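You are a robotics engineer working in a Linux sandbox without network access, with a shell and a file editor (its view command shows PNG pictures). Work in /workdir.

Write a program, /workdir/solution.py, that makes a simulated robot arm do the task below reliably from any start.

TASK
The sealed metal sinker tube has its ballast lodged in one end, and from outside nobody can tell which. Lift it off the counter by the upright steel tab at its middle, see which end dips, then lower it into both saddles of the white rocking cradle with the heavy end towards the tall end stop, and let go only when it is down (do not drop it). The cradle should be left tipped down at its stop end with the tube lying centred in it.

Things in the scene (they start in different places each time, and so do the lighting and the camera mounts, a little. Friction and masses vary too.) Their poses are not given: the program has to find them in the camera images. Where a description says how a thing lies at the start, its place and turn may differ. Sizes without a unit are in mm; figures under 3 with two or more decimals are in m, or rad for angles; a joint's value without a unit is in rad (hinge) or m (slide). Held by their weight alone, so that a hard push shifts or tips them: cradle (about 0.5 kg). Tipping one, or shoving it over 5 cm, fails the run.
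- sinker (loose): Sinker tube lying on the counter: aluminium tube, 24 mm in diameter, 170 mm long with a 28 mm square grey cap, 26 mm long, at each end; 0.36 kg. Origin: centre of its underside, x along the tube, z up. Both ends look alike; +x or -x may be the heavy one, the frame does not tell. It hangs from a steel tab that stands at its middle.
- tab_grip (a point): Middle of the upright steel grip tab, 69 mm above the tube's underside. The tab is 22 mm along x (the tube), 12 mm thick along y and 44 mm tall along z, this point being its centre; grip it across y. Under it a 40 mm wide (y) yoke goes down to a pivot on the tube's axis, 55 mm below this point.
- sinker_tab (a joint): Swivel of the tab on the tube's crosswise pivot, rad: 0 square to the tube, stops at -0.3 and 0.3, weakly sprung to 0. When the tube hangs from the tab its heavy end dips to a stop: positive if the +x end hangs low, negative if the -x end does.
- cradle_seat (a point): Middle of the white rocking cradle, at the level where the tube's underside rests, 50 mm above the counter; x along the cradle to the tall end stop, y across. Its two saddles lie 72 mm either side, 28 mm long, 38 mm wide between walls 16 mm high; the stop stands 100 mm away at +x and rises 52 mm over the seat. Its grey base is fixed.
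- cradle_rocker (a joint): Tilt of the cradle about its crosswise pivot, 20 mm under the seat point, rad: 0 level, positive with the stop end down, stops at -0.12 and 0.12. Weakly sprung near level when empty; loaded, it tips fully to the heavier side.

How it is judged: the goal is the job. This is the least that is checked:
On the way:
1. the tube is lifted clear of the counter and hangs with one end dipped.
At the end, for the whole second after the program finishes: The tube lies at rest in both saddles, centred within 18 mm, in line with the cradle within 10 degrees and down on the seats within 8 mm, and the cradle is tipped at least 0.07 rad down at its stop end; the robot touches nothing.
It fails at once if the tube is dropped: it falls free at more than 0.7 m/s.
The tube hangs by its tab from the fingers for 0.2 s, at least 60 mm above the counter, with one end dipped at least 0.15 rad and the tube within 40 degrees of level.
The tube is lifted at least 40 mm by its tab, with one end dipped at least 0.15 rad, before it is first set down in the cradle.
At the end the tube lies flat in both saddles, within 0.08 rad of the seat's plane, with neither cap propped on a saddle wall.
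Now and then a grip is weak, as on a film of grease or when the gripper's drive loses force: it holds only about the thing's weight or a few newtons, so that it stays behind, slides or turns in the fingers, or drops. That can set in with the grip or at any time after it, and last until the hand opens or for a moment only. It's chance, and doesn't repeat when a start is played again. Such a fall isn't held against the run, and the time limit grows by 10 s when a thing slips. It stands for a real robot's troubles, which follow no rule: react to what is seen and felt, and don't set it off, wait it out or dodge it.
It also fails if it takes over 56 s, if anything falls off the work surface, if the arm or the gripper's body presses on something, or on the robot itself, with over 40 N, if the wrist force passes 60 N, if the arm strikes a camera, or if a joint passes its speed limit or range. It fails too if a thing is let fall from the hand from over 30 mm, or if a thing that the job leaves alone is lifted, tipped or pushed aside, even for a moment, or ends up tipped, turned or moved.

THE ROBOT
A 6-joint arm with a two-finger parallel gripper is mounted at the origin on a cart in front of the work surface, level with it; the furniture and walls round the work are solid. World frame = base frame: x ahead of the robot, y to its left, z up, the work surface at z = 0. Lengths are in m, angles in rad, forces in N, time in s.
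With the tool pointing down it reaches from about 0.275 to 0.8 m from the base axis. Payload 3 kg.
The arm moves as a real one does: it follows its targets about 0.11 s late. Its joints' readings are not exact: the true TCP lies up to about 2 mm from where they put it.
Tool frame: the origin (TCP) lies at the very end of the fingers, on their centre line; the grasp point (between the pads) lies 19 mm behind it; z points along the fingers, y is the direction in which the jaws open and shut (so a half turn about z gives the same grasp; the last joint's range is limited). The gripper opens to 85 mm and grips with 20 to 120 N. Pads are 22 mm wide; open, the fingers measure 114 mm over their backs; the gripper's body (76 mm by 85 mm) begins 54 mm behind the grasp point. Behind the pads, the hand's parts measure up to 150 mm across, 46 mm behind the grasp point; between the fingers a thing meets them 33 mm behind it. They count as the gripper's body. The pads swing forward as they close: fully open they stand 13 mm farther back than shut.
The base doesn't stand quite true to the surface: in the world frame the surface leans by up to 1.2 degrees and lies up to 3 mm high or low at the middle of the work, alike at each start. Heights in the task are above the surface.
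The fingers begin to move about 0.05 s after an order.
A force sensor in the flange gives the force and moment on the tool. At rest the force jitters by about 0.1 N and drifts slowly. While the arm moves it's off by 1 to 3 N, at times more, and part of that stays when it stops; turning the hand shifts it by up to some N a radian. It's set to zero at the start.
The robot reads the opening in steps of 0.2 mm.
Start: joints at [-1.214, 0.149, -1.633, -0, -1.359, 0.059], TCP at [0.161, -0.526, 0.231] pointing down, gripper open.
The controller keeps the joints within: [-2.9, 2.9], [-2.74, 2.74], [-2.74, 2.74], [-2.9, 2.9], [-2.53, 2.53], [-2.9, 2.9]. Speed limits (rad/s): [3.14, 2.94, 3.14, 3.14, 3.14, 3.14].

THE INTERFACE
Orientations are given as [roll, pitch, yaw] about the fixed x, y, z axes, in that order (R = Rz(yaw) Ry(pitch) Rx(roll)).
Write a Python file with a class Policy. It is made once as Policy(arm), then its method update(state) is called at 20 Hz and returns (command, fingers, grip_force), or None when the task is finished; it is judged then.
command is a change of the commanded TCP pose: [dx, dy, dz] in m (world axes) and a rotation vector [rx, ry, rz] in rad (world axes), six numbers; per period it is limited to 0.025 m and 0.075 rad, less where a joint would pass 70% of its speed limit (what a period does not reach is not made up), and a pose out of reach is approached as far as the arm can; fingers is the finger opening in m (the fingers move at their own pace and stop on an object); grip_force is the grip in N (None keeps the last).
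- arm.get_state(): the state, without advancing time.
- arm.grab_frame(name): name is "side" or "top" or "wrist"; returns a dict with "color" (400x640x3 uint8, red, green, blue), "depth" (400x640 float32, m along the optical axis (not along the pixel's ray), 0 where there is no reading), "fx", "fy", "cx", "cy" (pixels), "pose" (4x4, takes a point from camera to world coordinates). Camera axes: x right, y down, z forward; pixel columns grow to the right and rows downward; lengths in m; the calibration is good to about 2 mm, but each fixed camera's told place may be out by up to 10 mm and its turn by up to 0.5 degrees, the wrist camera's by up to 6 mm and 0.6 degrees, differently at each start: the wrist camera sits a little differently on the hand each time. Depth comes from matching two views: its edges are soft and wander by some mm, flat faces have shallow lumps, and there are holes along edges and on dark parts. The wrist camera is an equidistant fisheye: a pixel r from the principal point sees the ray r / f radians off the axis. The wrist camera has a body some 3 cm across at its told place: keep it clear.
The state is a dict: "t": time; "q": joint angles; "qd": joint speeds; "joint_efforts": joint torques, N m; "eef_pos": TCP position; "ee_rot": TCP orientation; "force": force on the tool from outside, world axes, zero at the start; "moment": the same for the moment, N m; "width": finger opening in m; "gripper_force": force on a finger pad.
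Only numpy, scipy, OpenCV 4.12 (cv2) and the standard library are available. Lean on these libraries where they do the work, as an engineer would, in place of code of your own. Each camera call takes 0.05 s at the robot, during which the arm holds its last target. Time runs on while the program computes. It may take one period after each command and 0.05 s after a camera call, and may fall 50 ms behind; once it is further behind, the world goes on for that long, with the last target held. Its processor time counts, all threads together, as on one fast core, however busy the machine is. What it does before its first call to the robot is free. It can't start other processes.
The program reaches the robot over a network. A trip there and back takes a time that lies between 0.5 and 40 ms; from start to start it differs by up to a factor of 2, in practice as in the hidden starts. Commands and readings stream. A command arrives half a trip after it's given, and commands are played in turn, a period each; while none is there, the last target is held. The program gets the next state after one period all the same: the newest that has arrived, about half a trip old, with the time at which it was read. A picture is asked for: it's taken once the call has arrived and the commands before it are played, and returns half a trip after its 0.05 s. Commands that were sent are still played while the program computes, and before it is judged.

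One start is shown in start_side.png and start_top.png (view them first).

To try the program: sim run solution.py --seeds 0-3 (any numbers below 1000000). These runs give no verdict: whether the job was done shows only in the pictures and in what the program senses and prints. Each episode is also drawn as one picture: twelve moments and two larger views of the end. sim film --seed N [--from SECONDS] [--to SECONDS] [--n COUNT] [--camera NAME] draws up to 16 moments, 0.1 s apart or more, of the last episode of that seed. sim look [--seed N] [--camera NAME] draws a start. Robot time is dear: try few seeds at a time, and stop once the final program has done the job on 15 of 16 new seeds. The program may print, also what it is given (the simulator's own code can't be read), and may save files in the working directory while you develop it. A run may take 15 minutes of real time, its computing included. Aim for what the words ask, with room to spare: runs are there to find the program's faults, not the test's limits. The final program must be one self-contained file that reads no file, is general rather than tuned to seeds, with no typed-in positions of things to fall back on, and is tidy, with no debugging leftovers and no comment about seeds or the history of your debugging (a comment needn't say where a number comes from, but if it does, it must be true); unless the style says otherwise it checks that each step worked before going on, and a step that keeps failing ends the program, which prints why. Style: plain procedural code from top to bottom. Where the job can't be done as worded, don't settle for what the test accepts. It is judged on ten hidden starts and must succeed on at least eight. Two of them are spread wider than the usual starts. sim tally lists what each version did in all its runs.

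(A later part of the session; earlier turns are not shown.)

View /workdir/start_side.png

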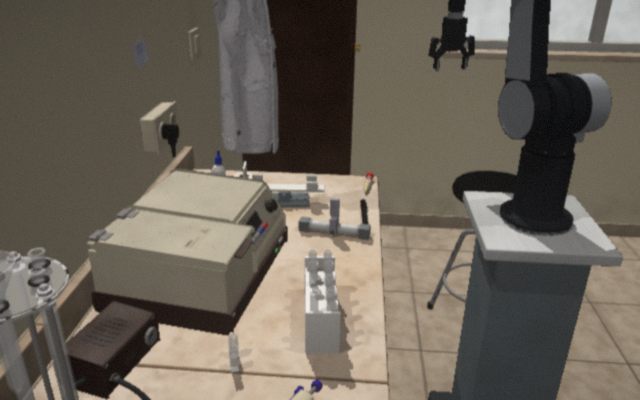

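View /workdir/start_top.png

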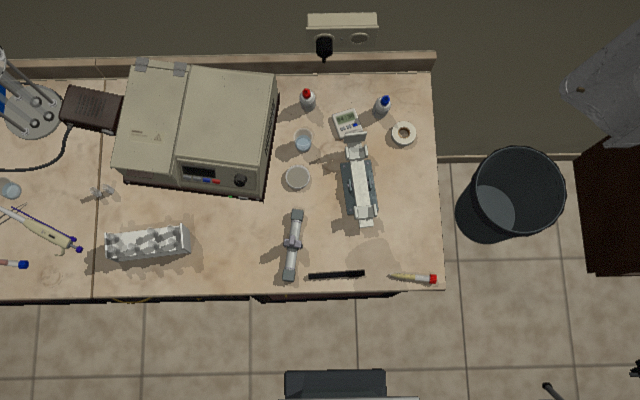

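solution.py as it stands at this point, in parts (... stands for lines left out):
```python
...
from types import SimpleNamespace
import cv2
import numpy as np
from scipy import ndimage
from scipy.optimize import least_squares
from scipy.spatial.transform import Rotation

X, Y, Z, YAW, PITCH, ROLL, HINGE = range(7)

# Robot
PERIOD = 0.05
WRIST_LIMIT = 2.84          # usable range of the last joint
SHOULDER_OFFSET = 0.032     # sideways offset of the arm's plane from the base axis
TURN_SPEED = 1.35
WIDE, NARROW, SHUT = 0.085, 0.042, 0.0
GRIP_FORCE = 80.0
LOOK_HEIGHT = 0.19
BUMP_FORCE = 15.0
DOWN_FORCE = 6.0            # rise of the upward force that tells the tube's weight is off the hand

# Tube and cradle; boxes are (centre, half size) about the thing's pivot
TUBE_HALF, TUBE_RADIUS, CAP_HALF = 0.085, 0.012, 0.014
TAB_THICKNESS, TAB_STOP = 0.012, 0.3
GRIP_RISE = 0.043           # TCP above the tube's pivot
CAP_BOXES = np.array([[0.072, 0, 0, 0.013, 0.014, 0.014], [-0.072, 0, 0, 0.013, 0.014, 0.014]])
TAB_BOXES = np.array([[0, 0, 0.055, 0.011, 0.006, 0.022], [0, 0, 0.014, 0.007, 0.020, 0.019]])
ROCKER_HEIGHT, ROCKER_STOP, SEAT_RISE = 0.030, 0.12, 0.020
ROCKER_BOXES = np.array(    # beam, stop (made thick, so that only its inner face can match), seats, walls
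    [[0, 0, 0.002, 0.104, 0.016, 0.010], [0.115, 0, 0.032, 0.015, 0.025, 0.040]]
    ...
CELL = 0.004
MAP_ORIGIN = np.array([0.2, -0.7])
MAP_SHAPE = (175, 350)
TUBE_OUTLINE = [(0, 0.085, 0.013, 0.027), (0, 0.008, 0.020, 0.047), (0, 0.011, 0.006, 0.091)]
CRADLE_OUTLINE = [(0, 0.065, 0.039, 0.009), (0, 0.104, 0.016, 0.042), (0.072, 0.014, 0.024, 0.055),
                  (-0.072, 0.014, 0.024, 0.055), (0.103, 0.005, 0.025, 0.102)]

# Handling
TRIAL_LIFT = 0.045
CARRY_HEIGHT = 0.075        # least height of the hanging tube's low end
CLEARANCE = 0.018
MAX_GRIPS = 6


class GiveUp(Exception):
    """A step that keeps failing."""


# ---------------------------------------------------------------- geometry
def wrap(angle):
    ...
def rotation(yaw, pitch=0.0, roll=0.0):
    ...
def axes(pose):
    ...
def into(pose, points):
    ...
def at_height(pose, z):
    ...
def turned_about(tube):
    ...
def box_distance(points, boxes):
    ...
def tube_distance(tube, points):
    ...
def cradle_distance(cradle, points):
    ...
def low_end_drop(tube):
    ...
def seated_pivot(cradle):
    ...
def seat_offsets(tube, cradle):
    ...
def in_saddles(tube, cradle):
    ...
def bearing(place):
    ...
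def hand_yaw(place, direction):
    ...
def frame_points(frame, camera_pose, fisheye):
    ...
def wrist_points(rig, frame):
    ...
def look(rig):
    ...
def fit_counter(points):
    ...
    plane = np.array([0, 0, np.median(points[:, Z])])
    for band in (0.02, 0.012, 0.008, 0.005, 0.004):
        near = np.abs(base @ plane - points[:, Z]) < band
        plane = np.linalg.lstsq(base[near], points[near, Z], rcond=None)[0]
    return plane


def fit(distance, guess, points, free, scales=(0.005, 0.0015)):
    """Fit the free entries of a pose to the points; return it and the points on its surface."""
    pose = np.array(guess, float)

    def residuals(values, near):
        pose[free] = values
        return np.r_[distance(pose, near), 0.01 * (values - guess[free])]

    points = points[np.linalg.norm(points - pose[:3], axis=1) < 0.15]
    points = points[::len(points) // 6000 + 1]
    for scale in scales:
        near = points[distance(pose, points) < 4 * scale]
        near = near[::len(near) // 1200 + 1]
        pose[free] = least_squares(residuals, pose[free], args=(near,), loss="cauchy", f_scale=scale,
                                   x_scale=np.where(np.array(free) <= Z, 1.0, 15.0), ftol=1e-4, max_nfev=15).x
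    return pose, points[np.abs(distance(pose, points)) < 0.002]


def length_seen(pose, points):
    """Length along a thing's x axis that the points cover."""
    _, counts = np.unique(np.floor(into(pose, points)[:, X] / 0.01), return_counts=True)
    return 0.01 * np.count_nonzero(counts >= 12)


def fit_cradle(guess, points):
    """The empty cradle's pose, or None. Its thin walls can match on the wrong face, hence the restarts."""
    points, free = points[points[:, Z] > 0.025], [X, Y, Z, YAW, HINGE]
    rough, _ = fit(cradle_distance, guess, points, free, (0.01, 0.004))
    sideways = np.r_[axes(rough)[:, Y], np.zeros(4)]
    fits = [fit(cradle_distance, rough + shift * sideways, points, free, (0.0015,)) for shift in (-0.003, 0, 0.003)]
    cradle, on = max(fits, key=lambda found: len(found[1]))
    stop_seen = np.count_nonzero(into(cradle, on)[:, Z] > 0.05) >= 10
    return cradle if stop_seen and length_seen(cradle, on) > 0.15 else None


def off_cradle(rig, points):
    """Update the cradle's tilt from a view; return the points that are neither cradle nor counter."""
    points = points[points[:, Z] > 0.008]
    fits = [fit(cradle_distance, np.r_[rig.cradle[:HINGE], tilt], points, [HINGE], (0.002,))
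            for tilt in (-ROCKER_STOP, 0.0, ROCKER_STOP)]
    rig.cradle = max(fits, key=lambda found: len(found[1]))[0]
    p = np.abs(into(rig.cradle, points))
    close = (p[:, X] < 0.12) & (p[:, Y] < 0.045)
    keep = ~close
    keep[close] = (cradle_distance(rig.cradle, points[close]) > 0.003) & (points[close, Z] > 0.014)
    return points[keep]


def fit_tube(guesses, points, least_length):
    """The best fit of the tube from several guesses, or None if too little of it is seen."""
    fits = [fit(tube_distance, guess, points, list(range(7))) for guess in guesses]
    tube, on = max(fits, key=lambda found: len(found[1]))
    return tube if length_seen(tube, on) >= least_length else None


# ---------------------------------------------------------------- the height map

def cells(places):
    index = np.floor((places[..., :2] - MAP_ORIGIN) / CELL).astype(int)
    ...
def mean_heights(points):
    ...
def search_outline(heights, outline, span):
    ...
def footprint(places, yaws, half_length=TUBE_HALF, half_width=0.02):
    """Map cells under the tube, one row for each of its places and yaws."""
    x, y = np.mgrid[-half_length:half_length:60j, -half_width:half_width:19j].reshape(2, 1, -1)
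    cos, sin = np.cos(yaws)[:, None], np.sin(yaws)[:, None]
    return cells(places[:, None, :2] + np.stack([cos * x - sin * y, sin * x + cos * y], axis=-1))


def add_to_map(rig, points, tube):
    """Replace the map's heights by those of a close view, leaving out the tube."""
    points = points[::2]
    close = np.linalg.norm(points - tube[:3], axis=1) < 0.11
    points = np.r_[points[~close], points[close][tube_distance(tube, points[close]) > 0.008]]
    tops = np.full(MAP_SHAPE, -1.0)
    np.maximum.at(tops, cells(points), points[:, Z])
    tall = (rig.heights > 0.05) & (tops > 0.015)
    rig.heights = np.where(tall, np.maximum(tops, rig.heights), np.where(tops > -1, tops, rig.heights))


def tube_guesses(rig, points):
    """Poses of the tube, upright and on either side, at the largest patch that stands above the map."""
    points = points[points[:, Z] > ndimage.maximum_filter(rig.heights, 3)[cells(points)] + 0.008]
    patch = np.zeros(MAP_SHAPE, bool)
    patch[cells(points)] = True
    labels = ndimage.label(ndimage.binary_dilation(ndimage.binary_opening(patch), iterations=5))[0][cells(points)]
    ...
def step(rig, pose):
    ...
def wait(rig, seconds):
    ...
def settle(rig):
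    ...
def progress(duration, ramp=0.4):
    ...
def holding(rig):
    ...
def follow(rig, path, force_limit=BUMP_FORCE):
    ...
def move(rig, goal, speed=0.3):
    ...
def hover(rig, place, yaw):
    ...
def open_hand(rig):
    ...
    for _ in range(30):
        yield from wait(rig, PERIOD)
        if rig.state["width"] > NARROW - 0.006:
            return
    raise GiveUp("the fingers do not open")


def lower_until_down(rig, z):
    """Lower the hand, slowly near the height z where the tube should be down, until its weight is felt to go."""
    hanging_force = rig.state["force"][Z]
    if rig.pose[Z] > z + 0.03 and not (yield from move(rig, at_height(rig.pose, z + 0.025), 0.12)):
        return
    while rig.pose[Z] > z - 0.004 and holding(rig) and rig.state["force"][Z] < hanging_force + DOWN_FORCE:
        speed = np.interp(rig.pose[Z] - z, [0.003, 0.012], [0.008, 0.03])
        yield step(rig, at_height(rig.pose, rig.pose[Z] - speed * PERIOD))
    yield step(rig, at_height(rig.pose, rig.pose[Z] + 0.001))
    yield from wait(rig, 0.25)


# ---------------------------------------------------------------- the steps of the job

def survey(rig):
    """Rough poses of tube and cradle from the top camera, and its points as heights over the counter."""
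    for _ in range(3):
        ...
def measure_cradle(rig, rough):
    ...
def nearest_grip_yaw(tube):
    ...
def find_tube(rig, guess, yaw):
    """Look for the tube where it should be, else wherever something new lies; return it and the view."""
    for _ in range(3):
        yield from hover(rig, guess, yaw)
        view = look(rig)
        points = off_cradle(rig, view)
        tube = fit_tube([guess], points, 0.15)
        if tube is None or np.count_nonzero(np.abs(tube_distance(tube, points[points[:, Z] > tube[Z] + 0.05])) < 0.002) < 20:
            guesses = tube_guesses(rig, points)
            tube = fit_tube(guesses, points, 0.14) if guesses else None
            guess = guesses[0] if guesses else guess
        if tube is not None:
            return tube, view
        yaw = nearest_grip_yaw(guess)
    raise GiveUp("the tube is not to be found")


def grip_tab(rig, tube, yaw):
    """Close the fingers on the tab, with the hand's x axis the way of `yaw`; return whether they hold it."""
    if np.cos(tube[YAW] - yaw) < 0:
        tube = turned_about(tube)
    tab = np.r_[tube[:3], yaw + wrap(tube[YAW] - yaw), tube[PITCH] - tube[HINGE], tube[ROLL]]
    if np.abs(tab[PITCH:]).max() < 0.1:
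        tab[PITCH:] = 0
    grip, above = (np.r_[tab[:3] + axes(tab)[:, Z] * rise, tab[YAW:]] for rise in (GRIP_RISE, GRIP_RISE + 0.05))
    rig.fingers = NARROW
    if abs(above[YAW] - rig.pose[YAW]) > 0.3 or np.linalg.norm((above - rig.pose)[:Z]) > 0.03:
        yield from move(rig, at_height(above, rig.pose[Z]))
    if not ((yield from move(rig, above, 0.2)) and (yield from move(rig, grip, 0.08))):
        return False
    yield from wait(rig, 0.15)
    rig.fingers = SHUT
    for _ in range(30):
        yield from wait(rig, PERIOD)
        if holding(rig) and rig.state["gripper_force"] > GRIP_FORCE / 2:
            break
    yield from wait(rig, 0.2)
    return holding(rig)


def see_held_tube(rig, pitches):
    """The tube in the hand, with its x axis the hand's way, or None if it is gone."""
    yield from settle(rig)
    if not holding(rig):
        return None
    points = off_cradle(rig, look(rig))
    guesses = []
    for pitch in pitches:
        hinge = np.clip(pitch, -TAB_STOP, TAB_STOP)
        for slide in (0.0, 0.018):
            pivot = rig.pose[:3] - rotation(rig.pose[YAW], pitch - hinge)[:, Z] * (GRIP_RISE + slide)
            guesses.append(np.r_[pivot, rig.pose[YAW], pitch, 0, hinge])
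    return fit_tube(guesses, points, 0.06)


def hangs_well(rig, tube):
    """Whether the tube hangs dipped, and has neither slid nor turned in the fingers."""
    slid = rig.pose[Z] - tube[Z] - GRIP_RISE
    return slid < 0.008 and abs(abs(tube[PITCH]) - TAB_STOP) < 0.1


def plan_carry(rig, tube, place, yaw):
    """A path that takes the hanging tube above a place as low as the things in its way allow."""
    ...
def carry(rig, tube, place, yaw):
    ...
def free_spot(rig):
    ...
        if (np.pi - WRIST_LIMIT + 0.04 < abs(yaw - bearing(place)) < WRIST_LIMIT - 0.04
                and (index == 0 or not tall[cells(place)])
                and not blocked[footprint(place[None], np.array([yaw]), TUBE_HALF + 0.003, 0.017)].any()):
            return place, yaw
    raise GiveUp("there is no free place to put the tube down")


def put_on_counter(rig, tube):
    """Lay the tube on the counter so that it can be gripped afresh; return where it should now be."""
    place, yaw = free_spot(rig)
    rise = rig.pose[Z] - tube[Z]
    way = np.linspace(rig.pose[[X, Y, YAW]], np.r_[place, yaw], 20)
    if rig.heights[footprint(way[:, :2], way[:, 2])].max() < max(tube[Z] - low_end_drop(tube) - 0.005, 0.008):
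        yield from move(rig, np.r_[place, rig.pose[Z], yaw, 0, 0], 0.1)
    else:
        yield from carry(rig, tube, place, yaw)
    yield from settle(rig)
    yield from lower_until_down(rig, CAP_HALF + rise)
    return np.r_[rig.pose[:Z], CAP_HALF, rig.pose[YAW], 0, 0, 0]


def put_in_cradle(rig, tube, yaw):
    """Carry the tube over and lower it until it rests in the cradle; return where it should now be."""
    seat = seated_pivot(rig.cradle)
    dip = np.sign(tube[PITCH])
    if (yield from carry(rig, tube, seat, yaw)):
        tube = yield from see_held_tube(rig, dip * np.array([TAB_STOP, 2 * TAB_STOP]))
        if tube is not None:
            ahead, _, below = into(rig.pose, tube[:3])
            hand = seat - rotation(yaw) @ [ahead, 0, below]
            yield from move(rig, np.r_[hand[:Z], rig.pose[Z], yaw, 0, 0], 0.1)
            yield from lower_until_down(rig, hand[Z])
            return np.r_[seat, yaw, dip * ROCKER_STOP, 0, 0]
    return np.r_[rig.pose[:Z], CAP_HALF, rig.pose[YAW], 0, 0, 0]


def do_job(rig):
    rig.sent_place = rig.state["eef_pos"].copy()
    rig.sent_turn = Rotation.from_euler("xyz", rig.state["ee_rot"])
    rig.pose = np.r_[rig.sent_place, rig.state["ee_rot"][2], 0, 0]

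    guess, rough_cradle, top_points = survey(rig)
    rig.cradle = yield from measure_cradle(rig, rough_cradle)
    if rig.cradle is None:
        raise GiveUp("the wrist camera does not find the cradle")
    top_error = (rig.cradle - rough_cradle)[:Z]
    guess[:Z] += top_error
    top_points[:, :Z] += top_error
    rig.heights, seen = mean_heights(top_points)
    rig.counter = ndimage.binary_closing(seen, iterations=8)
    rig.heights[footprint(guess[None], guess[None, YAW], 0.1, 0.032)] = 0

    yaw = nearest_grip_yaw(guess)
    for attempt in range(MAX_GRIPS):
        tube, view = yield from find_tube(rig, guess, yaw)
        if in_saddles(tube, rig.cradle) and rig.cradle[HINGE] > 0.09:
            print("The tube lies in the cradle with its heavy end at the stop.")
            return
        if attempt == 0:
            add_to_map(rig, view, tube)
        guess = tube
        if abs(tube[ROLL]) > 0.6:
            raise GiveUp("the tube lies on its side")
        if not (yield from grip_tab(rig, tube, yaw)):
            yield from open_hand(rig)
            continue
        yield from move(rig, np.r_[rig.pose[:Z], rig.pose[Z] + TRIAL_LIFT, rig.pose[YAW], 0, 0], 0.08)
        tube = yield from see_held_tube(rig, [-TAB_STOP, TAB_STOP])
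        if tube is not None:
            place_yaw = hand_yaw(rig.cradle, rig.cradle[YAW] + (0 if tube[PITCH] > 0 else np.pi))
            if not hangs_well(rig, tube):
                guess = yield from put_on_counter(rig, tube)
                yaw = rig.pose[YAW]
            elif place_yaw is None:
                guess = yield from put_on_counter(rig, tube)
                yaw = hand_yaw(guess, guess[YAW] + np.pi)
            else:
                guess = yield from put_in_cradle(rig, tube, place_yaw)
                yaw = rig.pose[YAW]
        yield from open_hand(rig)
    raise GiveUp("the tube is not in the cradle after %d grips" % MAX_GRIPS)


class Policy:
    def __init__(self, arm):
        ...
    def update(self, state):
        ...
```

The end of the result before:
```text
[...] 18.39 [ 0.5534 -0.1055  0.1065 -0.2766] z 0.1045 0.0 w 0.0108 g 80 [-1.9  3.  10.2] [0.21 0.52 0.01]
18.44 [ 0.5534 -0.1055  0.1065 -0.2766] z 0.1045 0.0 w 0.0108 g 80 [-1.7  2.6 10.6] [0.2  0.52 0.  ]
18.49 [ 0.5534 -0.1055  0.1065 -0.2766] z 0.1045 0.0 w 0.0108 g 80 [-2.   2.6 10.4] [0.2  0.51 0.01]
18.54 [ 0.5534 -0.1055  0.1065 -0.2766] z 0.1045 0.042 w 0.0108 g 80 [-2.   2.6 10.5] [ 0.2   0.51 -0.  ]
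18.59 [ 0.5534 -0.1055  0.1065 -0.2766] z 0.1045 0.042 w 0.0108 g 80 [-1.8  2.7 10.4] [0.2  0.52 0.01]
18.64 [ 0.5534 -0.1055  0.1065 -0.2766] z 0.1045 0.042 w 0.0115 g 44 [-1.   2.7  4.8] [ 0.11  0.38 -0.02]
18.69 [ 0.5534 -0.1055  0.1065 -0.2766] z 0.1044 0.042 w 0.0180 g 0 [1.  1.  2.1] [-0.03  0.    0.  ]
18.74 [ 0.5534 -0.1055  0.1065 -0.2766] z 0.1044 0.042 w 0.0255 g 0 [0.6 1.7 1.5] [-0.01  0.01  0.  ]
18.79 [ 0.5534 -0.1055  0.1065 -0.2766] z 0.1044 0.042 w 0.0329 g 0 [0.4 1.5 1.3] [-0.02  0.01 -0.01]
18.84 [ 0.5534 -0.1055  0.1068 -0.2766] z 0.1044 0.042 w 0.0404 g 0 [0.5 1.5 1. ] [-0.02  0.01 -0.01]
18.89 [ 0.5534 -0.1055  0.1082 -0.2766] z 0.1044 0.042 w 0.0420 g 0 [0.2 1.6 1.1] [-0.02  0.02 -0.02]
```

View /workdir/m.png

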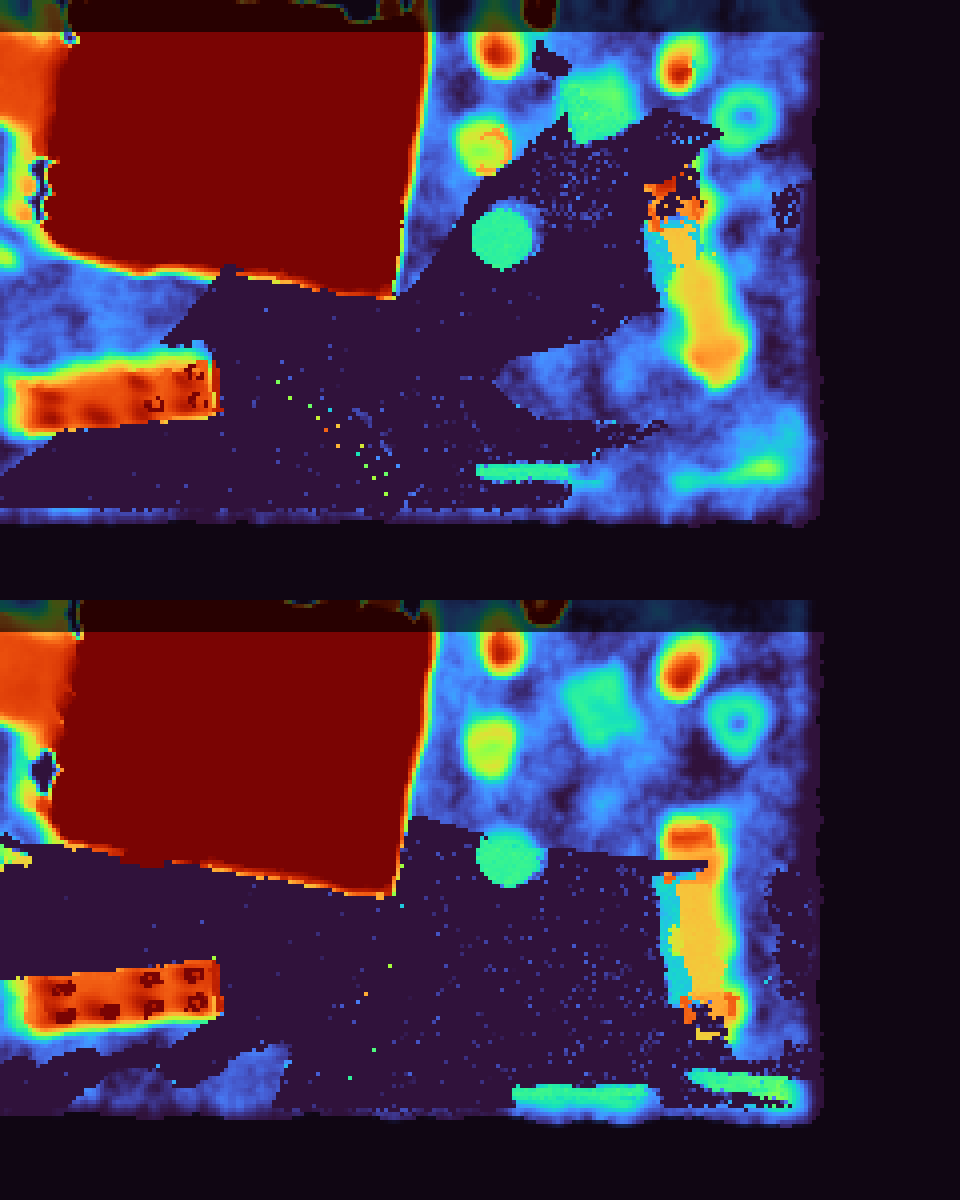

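```bash
cd /workdir; python3 - <<'E'
import re
s=open('solution.py').read()
def rep(name,new):
    global s
    m=re.search(r'^def %s\(.*?(?=^\n\n(def |class |# ---))'%name,s,re.S|re.M)
    assert m,name
    s=s[:m.start()]+new.lstrip('\n')+s[m.end():]
rep('off_cradle','''
def off_cradle(rig, points):
    """Update the cradle's pose from a near view; return the points that are neither cradle nor counter."""
    points = points[points[:, Z] > 0.008]
    if np.linalg.norm((rig.pose - rig.cradle[:HINGE])[:Z]) < 0.15:
        raised = points[points[:, Z] > 0.025]
        tilted, on_tilted = best_fit(cradle_distance, [np.r_[rig.cradle[:HINGE], tilt] for tilt in (0.0, ROCKER_STOP, -ROCKER_STOP)],
                                     raised, [HINGE], (0.002,))
        shoved, on_shoved = fit(cradle_distance, tilted, raised, [X, Y, YAW, HINGE], (0.003, 0.0015))
        rig.cradle = shoved if len(on_shoved) > 1.06 * len(on_tilted) + 40 else tilted
    p = np.abs(into(rig.cradle, points))
    close = (p[:, X] < 0.12) & (p[:, Y] < 0.045)
    keep = ~close
    keep[close] = (cradle_distance(rig.cradle, points[close]) > 0.003) & (points[close, Z] > 0.014)
    return points[keep]
''')
rep('fit_tube','''
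def fit_tube(guesses, points, least_length):
    """The best fit of the tube from several guesses, or None if too little of it is seen."""
    tube, on = best_fit(tube_distance, guesses, points, list(range(7)), (0.005, 0.0015))
    return tube if length_seen(tube, on) >= least_length else None
''')
s=s.replace('''def length_seen(''','''def best_fit(distance, guesses, points, free, scales):
    return max((fit(distance, guess, points, free, scales) for guess in guesses), key=lambda found: len(found[1]))


def length_seen(''')
s=s.replace("free, scales=(0.005, 0.0015)):","free, scales):")
s=s.replace('''    fits = [fit(cradle_distance, rough + shift * sideways, points, free, (0.0015,)) for shift in (-0.003, 0, 0.003)]
    cradle, on = max(fits, key=lambda found: len(found[1]))
''','''    guesses = [rough + shift * sideways for shift in (-0.003, 0, 0.003)]
    cradle, on = best_fit(cradle_distance, guesses, points, free, (0.0015,))
''')
rep('add_to_map','''
def add_to_map(rig, points, tube):
    """Sharpen the map with a close view, leaving out the tube, and draw in the cradle's known heights."""
    tops = np.full(MAP_SHAPE, -1.0)
    np.maximum.at(tops, cells(points), points[:, Z])
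    tops[footprint(tube[None], tube[None, YAW], TUBE_HALF + 0.008, 0.026)] = 0
    tops = ndimage.median_filter(tops, 3)
    rig.heights = np.where((tops > -1) & (rig.heights < 0.02), tops, np.maximum(tops, rig.heights))
    for x, length, width, height in CRADLE_OUTLINE:
        part = footprint((rig.cradle[:3] + x * axes(rig.cradle)[:, X])[None], rig.cradle[None, YAW], length, width)
        rig.heights[part] = np.maximum(rig.heights[part], height)
''')
s=s.replace("60j, -half_width:half_width:19j","72j, -half_width:half_width:25j")
rep('follow','''
def follow(rig, path):
    """Follow a path; stop and return False if the hand bumps into something or loses what it holds."""
    force_limit = np.linalg.norm(rig.state["force"]) + BUMP_FORCE
    for index, pose in enumerate(path):
        yield step(rig, pose)
        if np.linalg.norm(rig.state["force"]) > force_limit:
            for back in path[max(index - 5, 0):index][::-1]:
                yield step(rig, back)
            return False
        if rig.fingers == SHUT and not holding(rig):
            return False
    return True
''')
s=s.replace("BUMP_FORCE = 15.0","BUMP_FORCE = 12.0")
rep('lower_until_down','''
def lower_until_down(rig, z):
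    """Lower the hand, slowly near the height z where the tube should be down, until its weight is felt to go."""
    down_force = rig.state["force"][Z] + DOWN_FORCE
    if rig.pose[Z] > z + 0.03 and not (yield from move(rig, at_height(rig.pose, z + 0.022), 0.12)):
        return
    speed = 0.0
    while rig.pose[Z] > z - 0.005 and holding(rig) and rig.state["force"][Z] < down_force:
        speed = np.interp(rig.pose[Z] - z, [0.003, 0.012], [0.008, 0.025])
        yield step(rig, at_height(rig.pose, rig.pose[Z] - speed * PERIOD))
    yield step(rig, at_height(rig.pose, rig.pose[Z] + speed * ARM_LAG))
''')
s=s.replace("WRIST_LIMIT = 2.84 ","ARM_LAG = 0.17              # from a command to the reading of its effect\nWRIST_LIMIT = 2.84 ")
rep('see_held_tube','''
def see_held_tube(rig, pitches):
    """The tube in the hand, with its x axis the hand's way, or None if it is gone. Likely pitches go first."""
    for trials in (pitches, np.linspace(-0.75, 0.75, 7)):
        yield from settle(rig)
        if not holding(rig):
            return None
        guesses = []
        for pitch in trials:
            hinge = np.clip(pitch, -TAB_STOP, TAB_STOP)
            for slide in (0.0, 0.02):
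                pivot = rig.pose[:3] - rotation(rig.pose[YAW], pitch - hinge)[:, Z] * (GRIP_RISE + slide)
                guesses.append(np.r_[pivot, rig.pose[YAW], pitch, 0, hinge])
        tube = fit_tube(guesses, off_cradle(rig, look(rig)), 0.06)
        if tube is not None:
            return tube if holding(rig) else None
    raise GiveUp("the fingers hold something, but the tube is not seen in them")
''')
rep('free_spot','''
def free_spot(rig, either_way):
    """The nearest place and yaw where the tube can lie on bare counter; if asked, one where the wrist's
    range lets it be gripped either way round."""
    shifts = np.mgrid[-0.24:0.24:25j, -0.24:0.24:25j, -0.8:0.8:9j].reshape(3, -1).T
    shifts = shifts[np.argsort(np.hypot(shifts[:, 0], shifts[:, 1]) + 0.08 * np.abs(shifts[:, 2]))]
    blocked = (rig.heights > 0.008) | ~rig.counter
    hemmed_in = ndimage.maximum_filter(rig.heights, 33) > 0.11
    least_turn = np.pi - WRIST_LIMIT + 0.04 if either_way else 0.0
    for index, (dx, dy, turn) in enumerate(shifts):
        place, yaw = rig.pose[:Z] + [dx, dy], rig.pose[YAW] + turn
        margin = 0.0 if index == 0 else 0.006
        if (least_turn <= abs(yaw - bearing(place)) <= WRIST_LIMIT
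                and not blocked[cells(place)] and (np.hypot(dx, dy) < 0.001 or not hemmed_in[cells(place)])
                and not blocked[footprint(place[None], np.array([yaw]), TUBE_HALF + margin, CAP_HALF + margin)].any()):
            return place, yaw
    raise GiveUp("there is no free place to put the tube down")
''')
rep('put_on_counter','''
def put_on_counter(rig, tube, either_way):
    """Lower the tube onto the counter so that it can be gripped afresh."""
    place, yaw = free_spot(rig, either_way)
    rise = rig.pose[Z] - tube[Z]
    way = np.linspace(rig.pose[[X, Y, YAW]], np.r_[place, yaw], 20)
    if rig.heights[footprint(way[:, :2], way[:, 2])].max() <= max(tube[Z] - low_end_drop(tube) - 0.005, 0.008):
        arrived = yield from move(rig, np.r_[place, rig.pose[Z], yaw, 0, 0], 0.1)
    else:
        arrived = yield from carry(rig, tube, place, yaw)
    if arrived:
        yield from lower_until_down(rig, CAP_HALF + rise)
''')
rep('put_in_cradle','''
def put_in_cradle(rig, tube, yaw):
    """Carry the tube over the cradle, see how it hangs now, and lower it into the saddles."""
    if not (yield from carry(rig, tube, seated_pivot(rig.cradle), yaw)):
        return
    tube = yield from see_held_tube(rig, np.sign(tube[PITCH]) * np.array([TAB_STOP, 2 * TAB_STOP]))
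    if tube is None:
        return
    yaw += wrap(2 * (rig.cradle[YAW] - yaw)) / 2
    ahead, _, below = into(rig.pose, tube[:3])
    hand = seated_pivot(rig.cradle) - rotation(yaw) @ [ahead, 0, below]
    if (yield from move(rig, np.r_[hand[:Z], rig.pose[Z], yaw, 0, 0], 0.1)):
        yield from lower_until_down(rig, hand[Z])


def lift_and_lay(rig):
    """Lift the gripped tube, see which end dips, and lay it in the cradle. If it has slipped, or the wrist
    can't turn its heavy end to the stop, lay it on the counter instead. Ends with the tube down or gone;
    returns where to look for it and the hand's yaw for the next grip."""
    for _ in range(MAX_LAYINGS):
        yield from move(rig, np.r_[rig.pose[:Z], rig.pose[Z] + TRIAL_LIFT, rig.pose[YAW], 0, 0], 0.08)
        tube = yield from see_held_tube(rig, [-TAB_STOP, TAB_STOP])
        if tube is None:
            break
        yaw = hand_yaw(rig.cradle, rig.cradle[YAW] + (0 if tube[PITCH] > 0 else np.pi))
        turn_round = yaw is None and abs(tube[PITCH]) > TAB_STOP / 2
        if hangs_well(rig, tube) and not turn_round:
            yield from put_in_cradle(rig, tube, yaw)
        else:
            yield from put_on_counter(rig, tube, turn_round)
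        tube = yield from see_held_tube(rig, [0.0, np.sign(tube[PITCH]) * ROCKER_STOP])
        if tube is None:
            break
        if in_saddles(tube, rig.cradle) or tube[Z] < CAP_HALF + 0.004:
            other_way = hand_yaw(tube, rig.pose[YAW] + np.pi)
            return tube, other_way if turn_round and other_way is not None else rig.pose[YAW]
    else:
        raise GiveUp("the tube does not come down properly")
    print("The tube slipped from the fingers.")
    return np.r_[rig.pose[:Z], CAP_HALF, rig.pose[YAW], 0, 0, 0], rig.pose[YAW]
''')
i=s.index("        if not (yield from grip_tab(rig, tube, yaw)):"); j=s.index("        yield from open_hand(rig)\n    raise GiveUp(\"the tube is not in")
s=s[:i]+'''        if (yield from grip_tab(rig, tube, yaw)):
            guess, yaw = yield from lift_and_lay(rig)
'''+s[j:]
s=s.replace("MAX_GRIPS = 6","MAX_GRIPS = 6\nMAX_LAYINGS = 3")
s=s.replace('''    if np.cos(tube[YAW] - yaw) < 0:
        tube = turned_about(tube)
    tab = np.r_[tube[:3], yaw + wrap(tube[YAW] - yaw), tube[PITCH]''','''    if np.cos(tube[YAW] - yaw) < 0:
        tube = turned_about(tube)
    if hand_yaw(tube, tube[YAW]) is None:
        tube = turned_about(tube)
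    tab = np.r_[tube[:3], hand_yaw(tube, tube[YAW]), tube[PITCH]''')
s=s.replace('''with the hand's x axis the way of `yaw`; return whether they hold it."""''','''the way round nearer to `yaw` if it can; return whether they hold it."""''')
open('solution.py','w').write(s)
E
cat > shove.py <<'E'
import pickle,glob,numpy as np,time
import solution as S
from types import SimpleNamespace as NS
np.set_printoptions(precision=1,suppress=True,linewidth=200)
for fn in glob.glob('logs/*.pkl')[:3]:
    d=pickle.load(open(fn,'rb'))
    for n,f,pose,t in d['frames'][-2:]:
        for e in ([0,0,0],[0,.003,0],[0,-.006,0],[.006,0,0],[0,0,.06],[.003,.008,-.05]):
            rig=NS(**d['rig']); c=rig.cradle.copy(); rig.pose=pose; rig.cradle=c.copy(); rig.cradle[[0,1,3]]+=e
            S.off_cradle(rig,S.wrist_points(rig,f)); print(((rig.cradle-c)[[0,1,3]]*1000),end=' ')
        print(round(rig.cradle[6],3))
E
python3 shove.py; cat solution.py dbg_tail.py > dbg.py; sim run dbg.py --seeds 5-10 | grep -v -e open_hand -e drawn
```

```text
[0. 0. 0.] [0. 3. 0.] [  0.1   1.4 -19. ] [  0.2   2.6 -15. ] [ 0.  0. 60.] [  0.2   2.4 -13.1] -0.016
[0. 0. 0.] [0. 3. 0.] [ 0.  -0.8 -7.7] [ 0.  -0.7 -8.3] [ 0.  -0.7 -7.6] [-0.  -0.4 -6.5] 0.123
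[0. 0. 0.] [0. 3. 0.] [ -1.    0.2 -27.4] [ 0.7  2.2 -1.9] [ 0.  0. 60.] [ 0.7  2.2 -1.9] -0.015
[0. 0. 0.] [0. 3. 0.] [-0.7 -1.1  7.2] [-0.6 -0.8  7.6] [-0.6 -0.9  8.2] [-0.5 -0.7  7.9] 0.124
[0. 0. 0.] [0. 3. 0.] [  0.4   0.3 -24. ] [ 0.5  2.2 -2.4] [ 0.  0. 60.] [ 0.4  2.2 -2.6] -0.015
[0. 0. 0.] [0. 3. 0.] [ 0.2 -1.2  3.2] [ 0.2 -1.1  2.8] [ 0.2 -1.   2.7] [-0.3 -0.1 -7.9] 0.125
seed 5: ran (22.22 s, 1.92 s of it while the program computed)
  peaks (forces smoothed over 0.04 s; joint_speed as a share of its limit): {'wrist_N': 10.65, 'joint_speed': 0.46}
  printed:
     5.78 measure_cradle -> [ 0.4969 -0.0357  0.03    5.7379  0.      0.     -0.0173] | hand [ 0.5084 -0.0401  0.1967  1.0472] w 0.0850 g 0 F [ 0.4 -5.2  0.1]
     7.54 find_tube -> (array([0.4803, 0.2359, 0.0131, 1.3351, 0.0004, 0.0184, 0.0108]), 'arr(113452, 3)') | hand [0.4769 0.2483 0.19   1.3614] w 0.0850 g 0 F [ 0.4 -4.1  0. ]
    10.18 grip_tab -> True | hand [0.4803 0.2359 0.0561 1.3351] w 0.0110 g 80 F [ 1.7 -4.6  9.1]
    11.38 see_held_tube -> [ 0.4799  0.2346  0.0575  1.3204 -0.2982  0.0141 -0.2958] | hand [0.4803 0.2359 0.1011 1.3351] w 0.0110 g 78 F [ 1.3 -4.3 -4.5]
          in hand [ -1.3   0.1 -43.5] dyaw -0.015 M [-0.155   0.1547  0.1829]
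    14.97 carry -> True | hand [ 0.5004 -0.0379  0.2019  2.5963] w 0.0110 g 78 F [ 2.4 -3.6 -3.2]
    15.22 see_held_tube -> [ 0.5017 -0.0386  0.1604  2.5887 -0.2962  0.014  -0.3128] | hand [ 0.5004 -0.0379  0.2019  2.5963] w 0.0110 g 78 F [ 2.  -3.1 -3.4]
          in hand [ -1.5  -0.1 -41.5] dyaw -0.008 M [0.1159 0.0908 0.061 ]
    18.43 lower_until_down -> None | hand [ 0.4991 -0.0371  0.107   2.5963] w 0.0110 g 80 F [ 0.7 -2.9 10.5]
    18.68 see_held_tube -> [ 0.5006 -0.038   0.0637  2.586  -0.1169  0.0081 -0.1594] | hand [ 0.4991 -0.0371  0.107   2.5963] w 0.0110 g 80 F [ 0.7 -2.7 11.1]
          in hand [ -1.8   0.  -43.3] dyaw -0.010 M [ 0.2673 -0.1501  0.0897]
    20.68 find_tube -> (array([ 0.5001, -0.037 ,  0.0636,  2.5957, -0.1209,  0.0139, -0.042 ]), 'arr(106397, 3)') | hand [ 0.5006 -0.038   0.19    2.5963] w 0.0850 g 0 F [ 3.3 -3.7 -0.4]
          seat offs mm [[-0.8, 0.5, -0.1], [-0.8, 0.6, -0.4]] tilt 0.123
    The tube lies in the cradle with its heavy end at the stop.
    log logs/278215.pkl
seed 6: ran (35.92 s, 2.7 s of it while the program computed)
  peaks (forces smoothed over 0.04 s; joint_speed as a share of its limit): {'wrist_N': 10.87, 'joint_speed': 0.5}
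  printed:
     6.11 measure_cradle -> [ 0.665  -0.0896  0.03    0.2116  0.      0.     -0.0156] | hand [ 0.6725 -0.0919  0.1877  1.7802] w 0.0850 g 0 F [-3.6 -5.1  0.3]
     8.29 find_tube -> (array([0.581 , 0.0784, 0.0133, 0.3027, 0.0024, 0.0155, 0.0048]), 'arr(149453, 3)') | hand [0.577  0.0784 0.19   0.4189] w 0.0850 g 0 F [-4.6 -2.3 -0.4]
    10.88 grip_tab -> True | hand [0.581  0.0784 0.0563 0.3027] w 0.0106 g 80 F [-5.9 -2.6 11.5]
    12.07 see_held_tube -> [ 0.5798  0.0785  0.0577  0.2965 -0.295   0.005  -0.3268] | hand [0.581  0.0784 0.1013 0.3027] w 0.0106 g 78 F [-4.9 -1.7 -3.9]
          in hand [ -1.1   0.5 -43.6] dyaw -0.006 M [ 0.0042  0.0808 -0.1373]
    12.07 free_spot -> (array([0.581 , 0.0784]), np.float64(0.7027395144764541)) | hand [0.581  0.0784 0.1013 0.3027] w 0.0106 g 78 F [-4.9 -1.7 -3.9]
    15.37 lower_until_down -> None | hand [0.581  0.0784 0.0566 0.7027] w 0.0106 g 80 F [-5.5 -2.8 11.2]
    15.62 see_held_tube -> [ 0.5798  0.0774  0.0133  0.6826  0.0057  0.0001 -0.0584] | hand [0.581  0.0784 0.0566 0.7027] w 0.0106 g 80 F [-5.8 -2.9 10.7]
          in hand [ -1.6  -0.  -43.3] dyaw -0.020 M [ 0.2518  0.365  -0.1364]
    20.23 find_tube -> (array([ 0.5806,  0.0783,  0.0133,  0.6968,  0.0039, -0.009 , -0.0139]), 'arr(154370, 3)') | hand [ 0.5798  0.0774  0.19   -2.4389] w 0.0850 g 0 F [ 1.4 -2.3  0.6]
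    22.82 grip_tab -> True | hand [ 0.5806  0.0783  0.0563 -2.4448] w 0.0106 g 80 F [ 0.7 -3.5  9.3]
    24.02 see_held_tube -> [ 0.5812  0.0789  0.0581 -2.4513  0.3028 -0.0102  0.2963] | hand [ 0.5806  0.0783  0.1013 -2.4448] w 0.0106 g 78 F [ 2.  -2.6 -4.5]
          in hand [ -0.8  -0.1 -43.2] dyaw -0.007 M [ 0.1106  0.0411 -0.0726]
    28.18 carry -> True | hand [ 0.669  -0.0887  0.2021  0.2116] w 0.0106 g 78 F [-4.  -1.3 -2.9]
    28.52 see_held_tube -> [ 0.6678 -0.0897  0.1592  0.2138  0.3033 -0.006   0.2817] | hand [ 0.669  -0.0887  0.2021  0.2116] w 0.0106 g 78 F [-3.9 -0.9 -4.2]
          in hand [ -1.4  -0.7 -42.9] dyaw 0.002 M [ 0.0165  0.2081 -0.1171]
    32.02 lower_until_down -> None | hand [ 0.6703 -0.0885  0.1064  0.2116] w 0.0106 g 79 F [-6.2 -0.4  5.7]
    32.27 see_held_tube -> [ 0.669  -0.0887  0.0636  0.204   0.1267 -0.0013  0.0875] | hand [ 0.6703 -0.0885  0.1064  0.2116] w 0.0106 g 80 F [-6.5 -0.9  6.6]
          in hand [ -1.3   0.1 -42.8] dyaw -0.008 M [ 0.0252  0.4145 -0.1523]
    34.40 find_tube -> (array([ 0.6706, -0.0883,  0.0633,  0.2067,  0.1226,  0.0164,  0.0558]), 'arr(138687, 3)') | hand [ 0.669  -0.0887  0.19    0.2116] w 0.0850 g 0 F [-3.4 -0.8 -0.2]
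          seat offs mm [[1.6, -0.2, -0.2], [1.6, 0.5, -0.3]] tilt 0.123
    The tube lies in the cradle with its heavy end at the stop.
    log logs/284181.pkl
seed 7: ran (22.97 s, 2.52 s of it while the program computed)
  peaks (forces smoothed over 0.04 s; joint_speed as a share of its limit): {'wrist_N': 8.87, 'joint_speed': 0.42}
  printed:
     6.19 measure_cradle -> [ 0.585  -0.02    0.03    0.3568  0.      0.     -0.0158] | hand [ 0.5964 -0.02    0.1915  1.885 ] w 0.0850 g 0 F [-3.6 -1.6 -0.1]
     7.74 find_tube -> (array([ 0.4511,  0.1666,  0.0135,  2.0267,  0.0016, -0.0001, -0.0012]), 'arr(116193, 3)') | hand [0.445  0.172  0.19   1.9897] w 0.0850 g 0 F [-2.8 -1.8  0.3]
    10.40 grip_tab -> True | hand [0.4511 0.1666 0.0565 2.0267] w 0.0108 g 80 F [-3.3 -2.4  9. ]
    11.60 see_held_tube -> [ 0.4511  0.1663  0.0586  2.0337  0.3129 -0.0107  0.319 ] | hand [0.4511 0.1666 0.1015 2.0267] w 0.0108 g 78 F [-2.  -3.4 -4. ]
          in hand [ -0.3   0.2 -42.9] dyaw 0.007 M [0.0877 0.1555 0.0442]
    14.99 carry -> True | hand [ 0.5888 -0.0186  0.2024  0.3568] w 0.0108 g 78 F [-3.4  0.4 -3.3]
    15.24 see_held_tube -> [ 0.5895 -0.0189  0.16    0.3661  0.3106 -0.0082  0.3295] | hand [ 0.5888 -0.0186  0.2024  0.3568] w 0.0108 g 78 F [-2.9  0.5 -3.7]
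          in hand [  0.5  -0.5 -42.4] dyaw 0.009 M [0.0295 0.1641 0.0365]
    18.82 lower_until_down -> None | hand [ 0.5884 -0.0188  0.1067  0.3568] w 0.0108 g 80 F [-4.7  0.8  8.9]
    19.07 see_held_tube -> [ 0.5882 -0.0201  0.0641  0.3691  0.1284 -0.0075  0.098 ] | hand [ 0.5884 -0.0188  0.1067  0.3568] w 0.0108 g 80 F [-4.7  0.4  8.9]
          in hand [ -0.6  -1.2 -42.6] dyaw 0.012 M [0.2286 0.4365 0.0199]
    21.46 find_tube -> (array([ 0.5888, -0.0192,  0.0637,  0.3576,  0.1222,  0.0001,  0.0417]), 'arr(142795, 3)') | hand [ 0.5882 -0.0201  0.19    0.3568] w 0.0850 g 0 F [-2.7  0.8  0.4]
          seat offs mm [[-0.3, -0.5, -0.1], [-0.3, -0.6, -0.1]] tilt 0.122
    The tube lies in the cradle with its heavy end at the stop.
    log logs/300185.pkl
seed 8: ran (23.24 s, 2.01 s of it while the program computed)
  peaks (forces smoothed over 0.04 s; joint_speed as a share of its limit): {'wrist_N': 10.63, 'joint_speed': 0.54}
  printed:
     5.92 measure_cradle -> [ 0.6255 -0.0332  0.03    5.8066  0.      0.     -0.0169] | hand [ 0.6365 -0.0401  0.189   1.0472] w 0.0850 g 0 F [ 6.1  3.5 -0.3]
     7.83 find_tube -> (array([0.4813, 0.2497, 0.0133, 0.2272, 0.0021, 0.0072, 0.0163]), 'arr(138257, 3)') | hand [0.4735 0.2548 0.19   0.2094] w 0.0850 g 0 F [5.8 1.6 0.3]
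    10.42 grip_tab -> True | hand [0.4813 0.2497 0.0563 0.2272] w 0.0108 g 80 F [ 4.1  2.4 10.7]
    11.62 see_held_tube -> [ 0.4805  0.2486  0.057   0.2303 -0.295   0.0005 -0.3073] | hand [0.4813 0.2497 0.1013 0.2272] w 0.0108 g 78 F [ 5.8  1.1 -4.8]
          in hand [ -1.   -0.9 -44.3] dyaw 0.003 M [-0.0174 -0.0961 -0.0656]
    15.51 carry -> True | hand [ 0.6291 -0.0351  0.2024  2.665 ] w 0.0108 g 78 F [ 1.4  8.5 -3.1]
    15.86 see_held_tube -> [ 0.63   -0.0361  0.1589  2.6571 -0.2934  0.0133 -0.3198] | hand [ 0.6291 -0.0351  0.2024  2.665 ] w 0.0108 g 78 F [ 2.6  7.5 -3.1]
          in hand [ -1.2   0.5 -43.5] dyaw -0.008 M [ 0.0107 -0.0923  0.0879]
    19.25 lower_until_down -> None | hand [ 0.6281 -0.0346  0.107   2.665 ] w 0.0108 g 80 F [-0.8  7.9  7.3]
    19.50 see_held_tube -> [ 0.6296 -0.0358  0.0631  2.6452 -0.1176  0.0083 -0.1697] | hand [ 0.6281 -0.0346  0.107   2.665 ] w 0.0108 g 80 F [-0.2  7.7  6.9]
          in hand [ -1.9   0.4 -43.9] dyaw -0.020 M [ 0.192  -0.2911  0.0875]
    21.72 find_tube -> (array([ 0.6289, -0.0346,  0.0635,  2.6572, -0.1219, -0.0092, -0.0431]), 'arr(140558, 3)') | hand [ 0.6296 -0.0358  0.19    2.665 ] w 0.0850 g 0 F [ 1.1  7.6 -0.7]
          seat offs mm [[-0.3, -0.2, -0.8], [-0.2, 1.0, 0.2]] tilt 0.115
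    The tube lies in the cradle with its heavy end at the stop.
    log logs/277050.pkl
seed 9: ran (26.07 s, 2.13 s of it while the program computed)
  peaks (forces smoothed over 0.04 s; joint_speed as a share of its limit): {'wrist_N': 8.76, 'joint_speed': 0.47}
  printed:
     6.15 measure_cradle -> [ 0.6577 -0.1535  0.03    5.7179  0.      0.     -0.0164] | hand [ 0.6766 -0.1517  0.1912  0.9425] w 0.0850 g 0 F [-3.5  2.6 -0.3]
     8.98 find_tube -> (array([ 0.6208,  0.0611,  0.013 ,  1.7941,  0.001 , -0.0156, -0.0095]), 'arr(173731, 3)') | hand [ 0.6217  0.0625  0.19   -1.3614] w 0.0850 g 0 F [ 0.5 -0.9 -1.6]
    11.57 grip_tab -> True | hand [ 0.6208  0.0611  0.056  -1.3475] w 0.0108 g 80 F [ 0.5 -0.4  8.2]
    12.78 see_held_tube -> [ 0.6201  0.062   0.0575 -1.3362 -0.3043 -0.0041 -0.3143] | hand [ 0.6208  0.0611  0.101  -1.3475] w 0.0108 g 78 F [-0.1 -0.8 -4.1]
          in hand [ -1.   -0.5 -43.5] dyaw 0.011 M [-0.0258 -0.1175 -0.0034]
    18.02 carry -> True | hand [ 0.6611 -0.1557  0.2023  2.5763] w 0.0108 g 78 F [-3.5 -0.3 -4. ]
    18.32 see_held_tube -> [ 0.6618 -0.1565  0.1585  2.5738 -0.3043  0.0102 -0.3161] | hand [ 0.6611 -0.1557  0.2023  2.5763] w 0.0108 g 78 F [-4.1 -0.4 -4.1]
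          in hand [ -1.    0.3 -43.8] dyaw -0.002 M [-0.0101 -0.0927 -0.079 ]
    21.78 lower_until_down -> None | hand [ 0.6603 -0.1552  0.1069  2.5763] w 0.0108 g 80 F [-5.9  0.9  4.7]
    22.03 see_held_tube -> [ 0.6619 -0.1566  0.0637  2.5672 -0.1168  0.0179 -0.1619] | hand [ 0.6603 -0.1552  0.1069  2.5763] w 0.0108 g 80 F [-5.5  0.5  4.2]
          in hand [ -2.1   0.3 -43.2] dyaw -0.009 M [ 0.1222 -0.2879 -0.082 ]
    24.52 find_tube -> (array([ 0.6615, -0.1556,  0.0638,  2.5755, -0.121 ,  0.0145, -0.0431]), 'arr(113435, 3)') | hand [ 0.6619 -0.1566  0.19    2.5763] w 0.0850 g 0 F [-3.8 -0.4 -0.4]
          seat offs mm [[0.3, 0.3, -0.1], [0.3, 0.4, 0.2]] tilt 0.119
    The tube lies in the cradle with its heavy end at the stop.
    log logs/278351.pkl
seed 10: ran (56.88 s, 3.94 s of it while the program computed)
  peaks (forces smoothed over 0.04 s; joint_speed as a share of its limit): {'wrist_N': 51.46, 'joint_speed': 0.5}
  printed:
     5.89 measure_cradle -> [ 0.6226 -0.107   0.03    0.4879  0.      0.     -0.0152] | hand [ 0.6286 -0.1039  0.1945  1.9897] w 0.0850 g 0 F [ 2.4 -0.5 -0.6]
     7.91 find_tube -> (array([0.4687, 0.2488, 0.0128, 1.1132, 0.003 , 0.0225, 0.0053]), 'arr(115001, 3)') | hand [0.4666 0.253  0.19   1.1519] w 0.0850 g 0 F [ 1.8 -1.9  0.1]
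    10.57 grip_tab -> True | hand [0.4687 0.2488 0.0558 1.1132] w 0.0110 g 81 F [ 1.8 -2.5  8.5]
    11.77 see_held_tube -> [ 0.4567  0.2595  0.0759  0.8129 -0.4414  0.135   0.0776] | hand [0.4687 0.2488 0.1008 1.1132] w 0.0110 g 79 F [ 2.3 -1.6 -3.8]
          in hand [  4.3  15.4 -24.9] dyaw -0.300 M [ 0.0783 -0.1015  0.0524]
    11.77 free_spot -> (array([0.4687, 0.2488]), np.float64(1.1131744665343848)) | hand [0.4687 0.2488 0.1008 1.1132] w 0.0110 g 79 F [ 2.3 -1.6 -3.8]
    13.71 lower_until_down -> None | hand [0.4687 0.2488 0.0552 1.1132] w 0.0110 g 86 F [-3.4 -4.3 48.7]
    13.96 see_held_tube -> [ 0.4685  0.2473  0.0123  1.108   0.0056  0.0114 -0.058 ] | hand [0.4687 0.2488 0.0552 1.1132] w 0.0110 g 87 F [-4.7 -4.6 49.9]
          in hand [ -1.4  -0.5 -42.9] dyaw -0.005 M [1.0553 1.0899 0.0493]
    16.16 find_tube -> (array([0.4694, 0.2496, 0.0128, 1.1202, 0.0018, 0.0155, 0.0138]), 'arr(114914, 3)') | hand [0.4685 0.2473 0.19   1.1132] w 0.0850 g 0 F [ 1.4 -1.7 -0.5]
    18.76 grip_tab -> True | hand [0.4694 0.2496 0.0558 1.1202] w 0.0110 g 80 F [ 1.4 -2.9  8.9]
    19.96 see_held_tube -> [ 0.4578  0.2586  0.0759  0.8419 -0.4371  0.122   0.016 ] | hand [0.4694 0.2496 0.1008 1.1202] w 0.0110 g 78 F [ 1.1 -1.8 -3.7]
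          in hand [  3.1  14.3 -24.9] dyaw -0.278 M [ 0.0419 -0.1125  0.0039]
    19.96 free_spot -> (array([0.4694, 0.2496]), np.float64(1.1201741280401092)) | hand [0.4694 0.2496 0.1008 1.1202] w 0.0110 g 78 F [ 1.1 -1.8 -3.7]
    21.91 lower_until_down -> None | hand [0.4694 0.2496 0.0552 1.1202] w 0.0110 g 86 F [-3.5 -3.8 48.6]
    22.16 see_held_tube -> [ 0.4689  0.2479  0.0124  1.1202  0.0077  0.0004 -0.0586] | hand [0.4694 0.2496 0.0552 1.1202] w 0.0110 g 87 F [-5.6 -4.7 50.6]
          in hand [ -1.8  -0.3 -42.7] dyaw 0.000 M [1.3107 1.1691 0.0535]
    24.32 find_tube -> (array([ 0.469 ,  0.2493,  0.0128,  1.1219,  0.005 ,  0.0183, -0.0483]), 'arr(115186, 3)') | hand [0.4689 0.2479 0.19   1.1202] w 0.0850 g 0 F [ 2.4 -1.8 -0.7]
    26.92 grip_tab -> True | hand [0.469  0.2493 0.0558 1.1219] w 0.0110 g 80 F [ 2.5 -3.1  9. ]
    28.12 see_held_tube -> [ 0.463   0.2623  0.0796  0.9177 -0.4067  0.1727 -1.0838] | hand [0.469  0.2493 0.1008 1.1219] w 0.0110 g 78 F [ 2.3 -1.6 -3.7]
          in hand [  9.1  11.1 -21.2] dyaw -0.204 M [ 0.0821 -0.0954  0.0565]
    28.12 free_spot -> (array([0.469 , 0.2493]), np.float64(1.121905975366674)) | hand [0.469  0.2493 0.1008 1.1219] w 0.0110 g 78 F [ 2.3 -1.6 -3.7]
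    29.98 lower_until_down -> None | hand [0.469  0.2493 0.0552 1.1219] w 0.0110 g 85 F [-4.7 -4.5 44.3]
    30.23 see_held_tube -> [ 0.469   0.2478  0.0125  1.1263  0.0083 -0.0163 -0.0611] | hand [0.469  0.2493 0.0552 1.1219] w 0.0110 g 86 F [-4.9 -4.6 46.2]
          in hand [ -1.4  -0.7 -42.7] dyaw 0.004 M [1.1056 1.068  0.014 ]
    32.41 find_tube -> (array([0.4696, 0.2507, 0.0128, 1.1216, 0.0028, 0.0089, 0.0135]), 'arr(115428, 3)') | hand [0.469  0.2478 0.19   1.1219] w 0.0850 g 0 F [ 1.2 -1.9 -0.7]
    35.00 grip_tab -> True | hand [0.4696 0.2507 0.0558 1.1216] w 0.0110 g 81 F [ 2.4 -3.1  9.1]
    36.20 see_held_tube -> [ 0.459   0.2577  0.0761  0.8809 -0.4258  0.1247 -0.005 ] | hand [0.4696 0.2507 0.1008 1.1216] w 0.0110 g 79 F [ 2.2 -1.3 -3.4]
          in hand [  1.7  12.5 -24.7] dyaw -0.241 M [ 0.056  -0.0861  0.0416]
    36.20 free_spot -> (array([0.4696, 0.2507]), np.float64(1.1216149801894095)) | hand [0.4696 0.2507 0.1008 1.1216] w 0.0110 g 79 F [ 2.2 -1.3 -3.4]
    38.11 lower_until_down -> None | hand [0.4696 0.2507 0.055  1.1216] w 0.0110 g 86 F [-3.7 -4.  48.5]
    38.36 see_held_tube -> [ 0.4694  0.2485  0.0123  1.1257  0.0059  0.0108 -0.0662] | hand [0.4696 0.2507 0.055  1.1216] w 0.0110 g 87 F [-5.8 -4.7 50.5]
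          in hand [ -2.1  -0.8 -42.6] dyaw 0.004 M [1.1901 1.2338 0.0268]
    40.58 find_tube -> (array([0.4698, 0.251 , 0.0128, 1.1253, 0.0045, 0.0166, 0.0047]), 'arr(115796, 3)') | hand [0.4694 0.2485 0.19   1.1216] w 0.0850 g 0 F [ 1.8 -1.8 -0.7]
    43.17 grip_tab -> True | hand [0.4698 0.251  0.0558 1.1253] w 0.0110 g 80 F [ 1.4 -1.8  7.2]
    44.38 see_held_tube -> [ 0.4691  0.2493  0.0567  1.1377 -0.2883 -0.0044 -0.312 ] | hand [0.4698 0.251  0.1008 1.1253] w 0.0110 g 79 F [ 1.7 -2.2 -3.7]
          in hand [ -1.8  -0.1 -44.1] dyaw 0.012 M [ 0.0641 -0.0943  0.0309]
    49.34 carry -> True | hand [ 0.6262 -0.1051  0.2017 -2.6537] w 0.0110 g 79 F [ 1.7  0.8 -3.8]
    49.74 see_held_tube -> [ 0.6278 -0.1047  0.1587 -2.6545 -0.2849  0.0054 -0.3144] | hand [ 0.6262 -0.1051  0.2017 -2.6537] w 0.0110 g 79 F [ 1.6  0.7 -2.9]
          in hand [ -1.6   0.4 -43. ] dyaw -0.001 M [-0.0052 -0.1332 -0.0502]
    53.08 lower_until_down -> None | hand [ 0.6248 -0.1059  0.1069 -2.6537] w 0.0110 g 80 F [0.1 1.7 7. ]
    53.33 see_held_tube -> [ 0.6268 -0.1048  0.0631 -2.6533 -0.1208 -0.0067 -0.1771] | hand [ 0.6248 -0.1059  0.1069 -2.6537] w 0.0110 g 80 F [-0.   1.9  7.2]
          in hand [ -2.3   0.  -43.7] dyaw 0.000 M [-0.2849 -0.2782 -0.06  ]
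    55.36 find_tube -> (array([ 0.6252, -0.105 ,  0.0637, -2.6513, -0.1222,  0.006 , -0.0189]), 'arr(127549, 3)') | hand [ 0.6268 -0.1048  0.19   -2.6537] w 0.0850 g 0 F [0.8 0.9 0.2]
          seat offs mm [[-1.0, 0.7, -0.0], [-1.0, 0.4, -0.3]] tilt 0.124
    The tube lies in the cradle with its heavy end at the stop.
    log logs/291067.pkl
6 run
```

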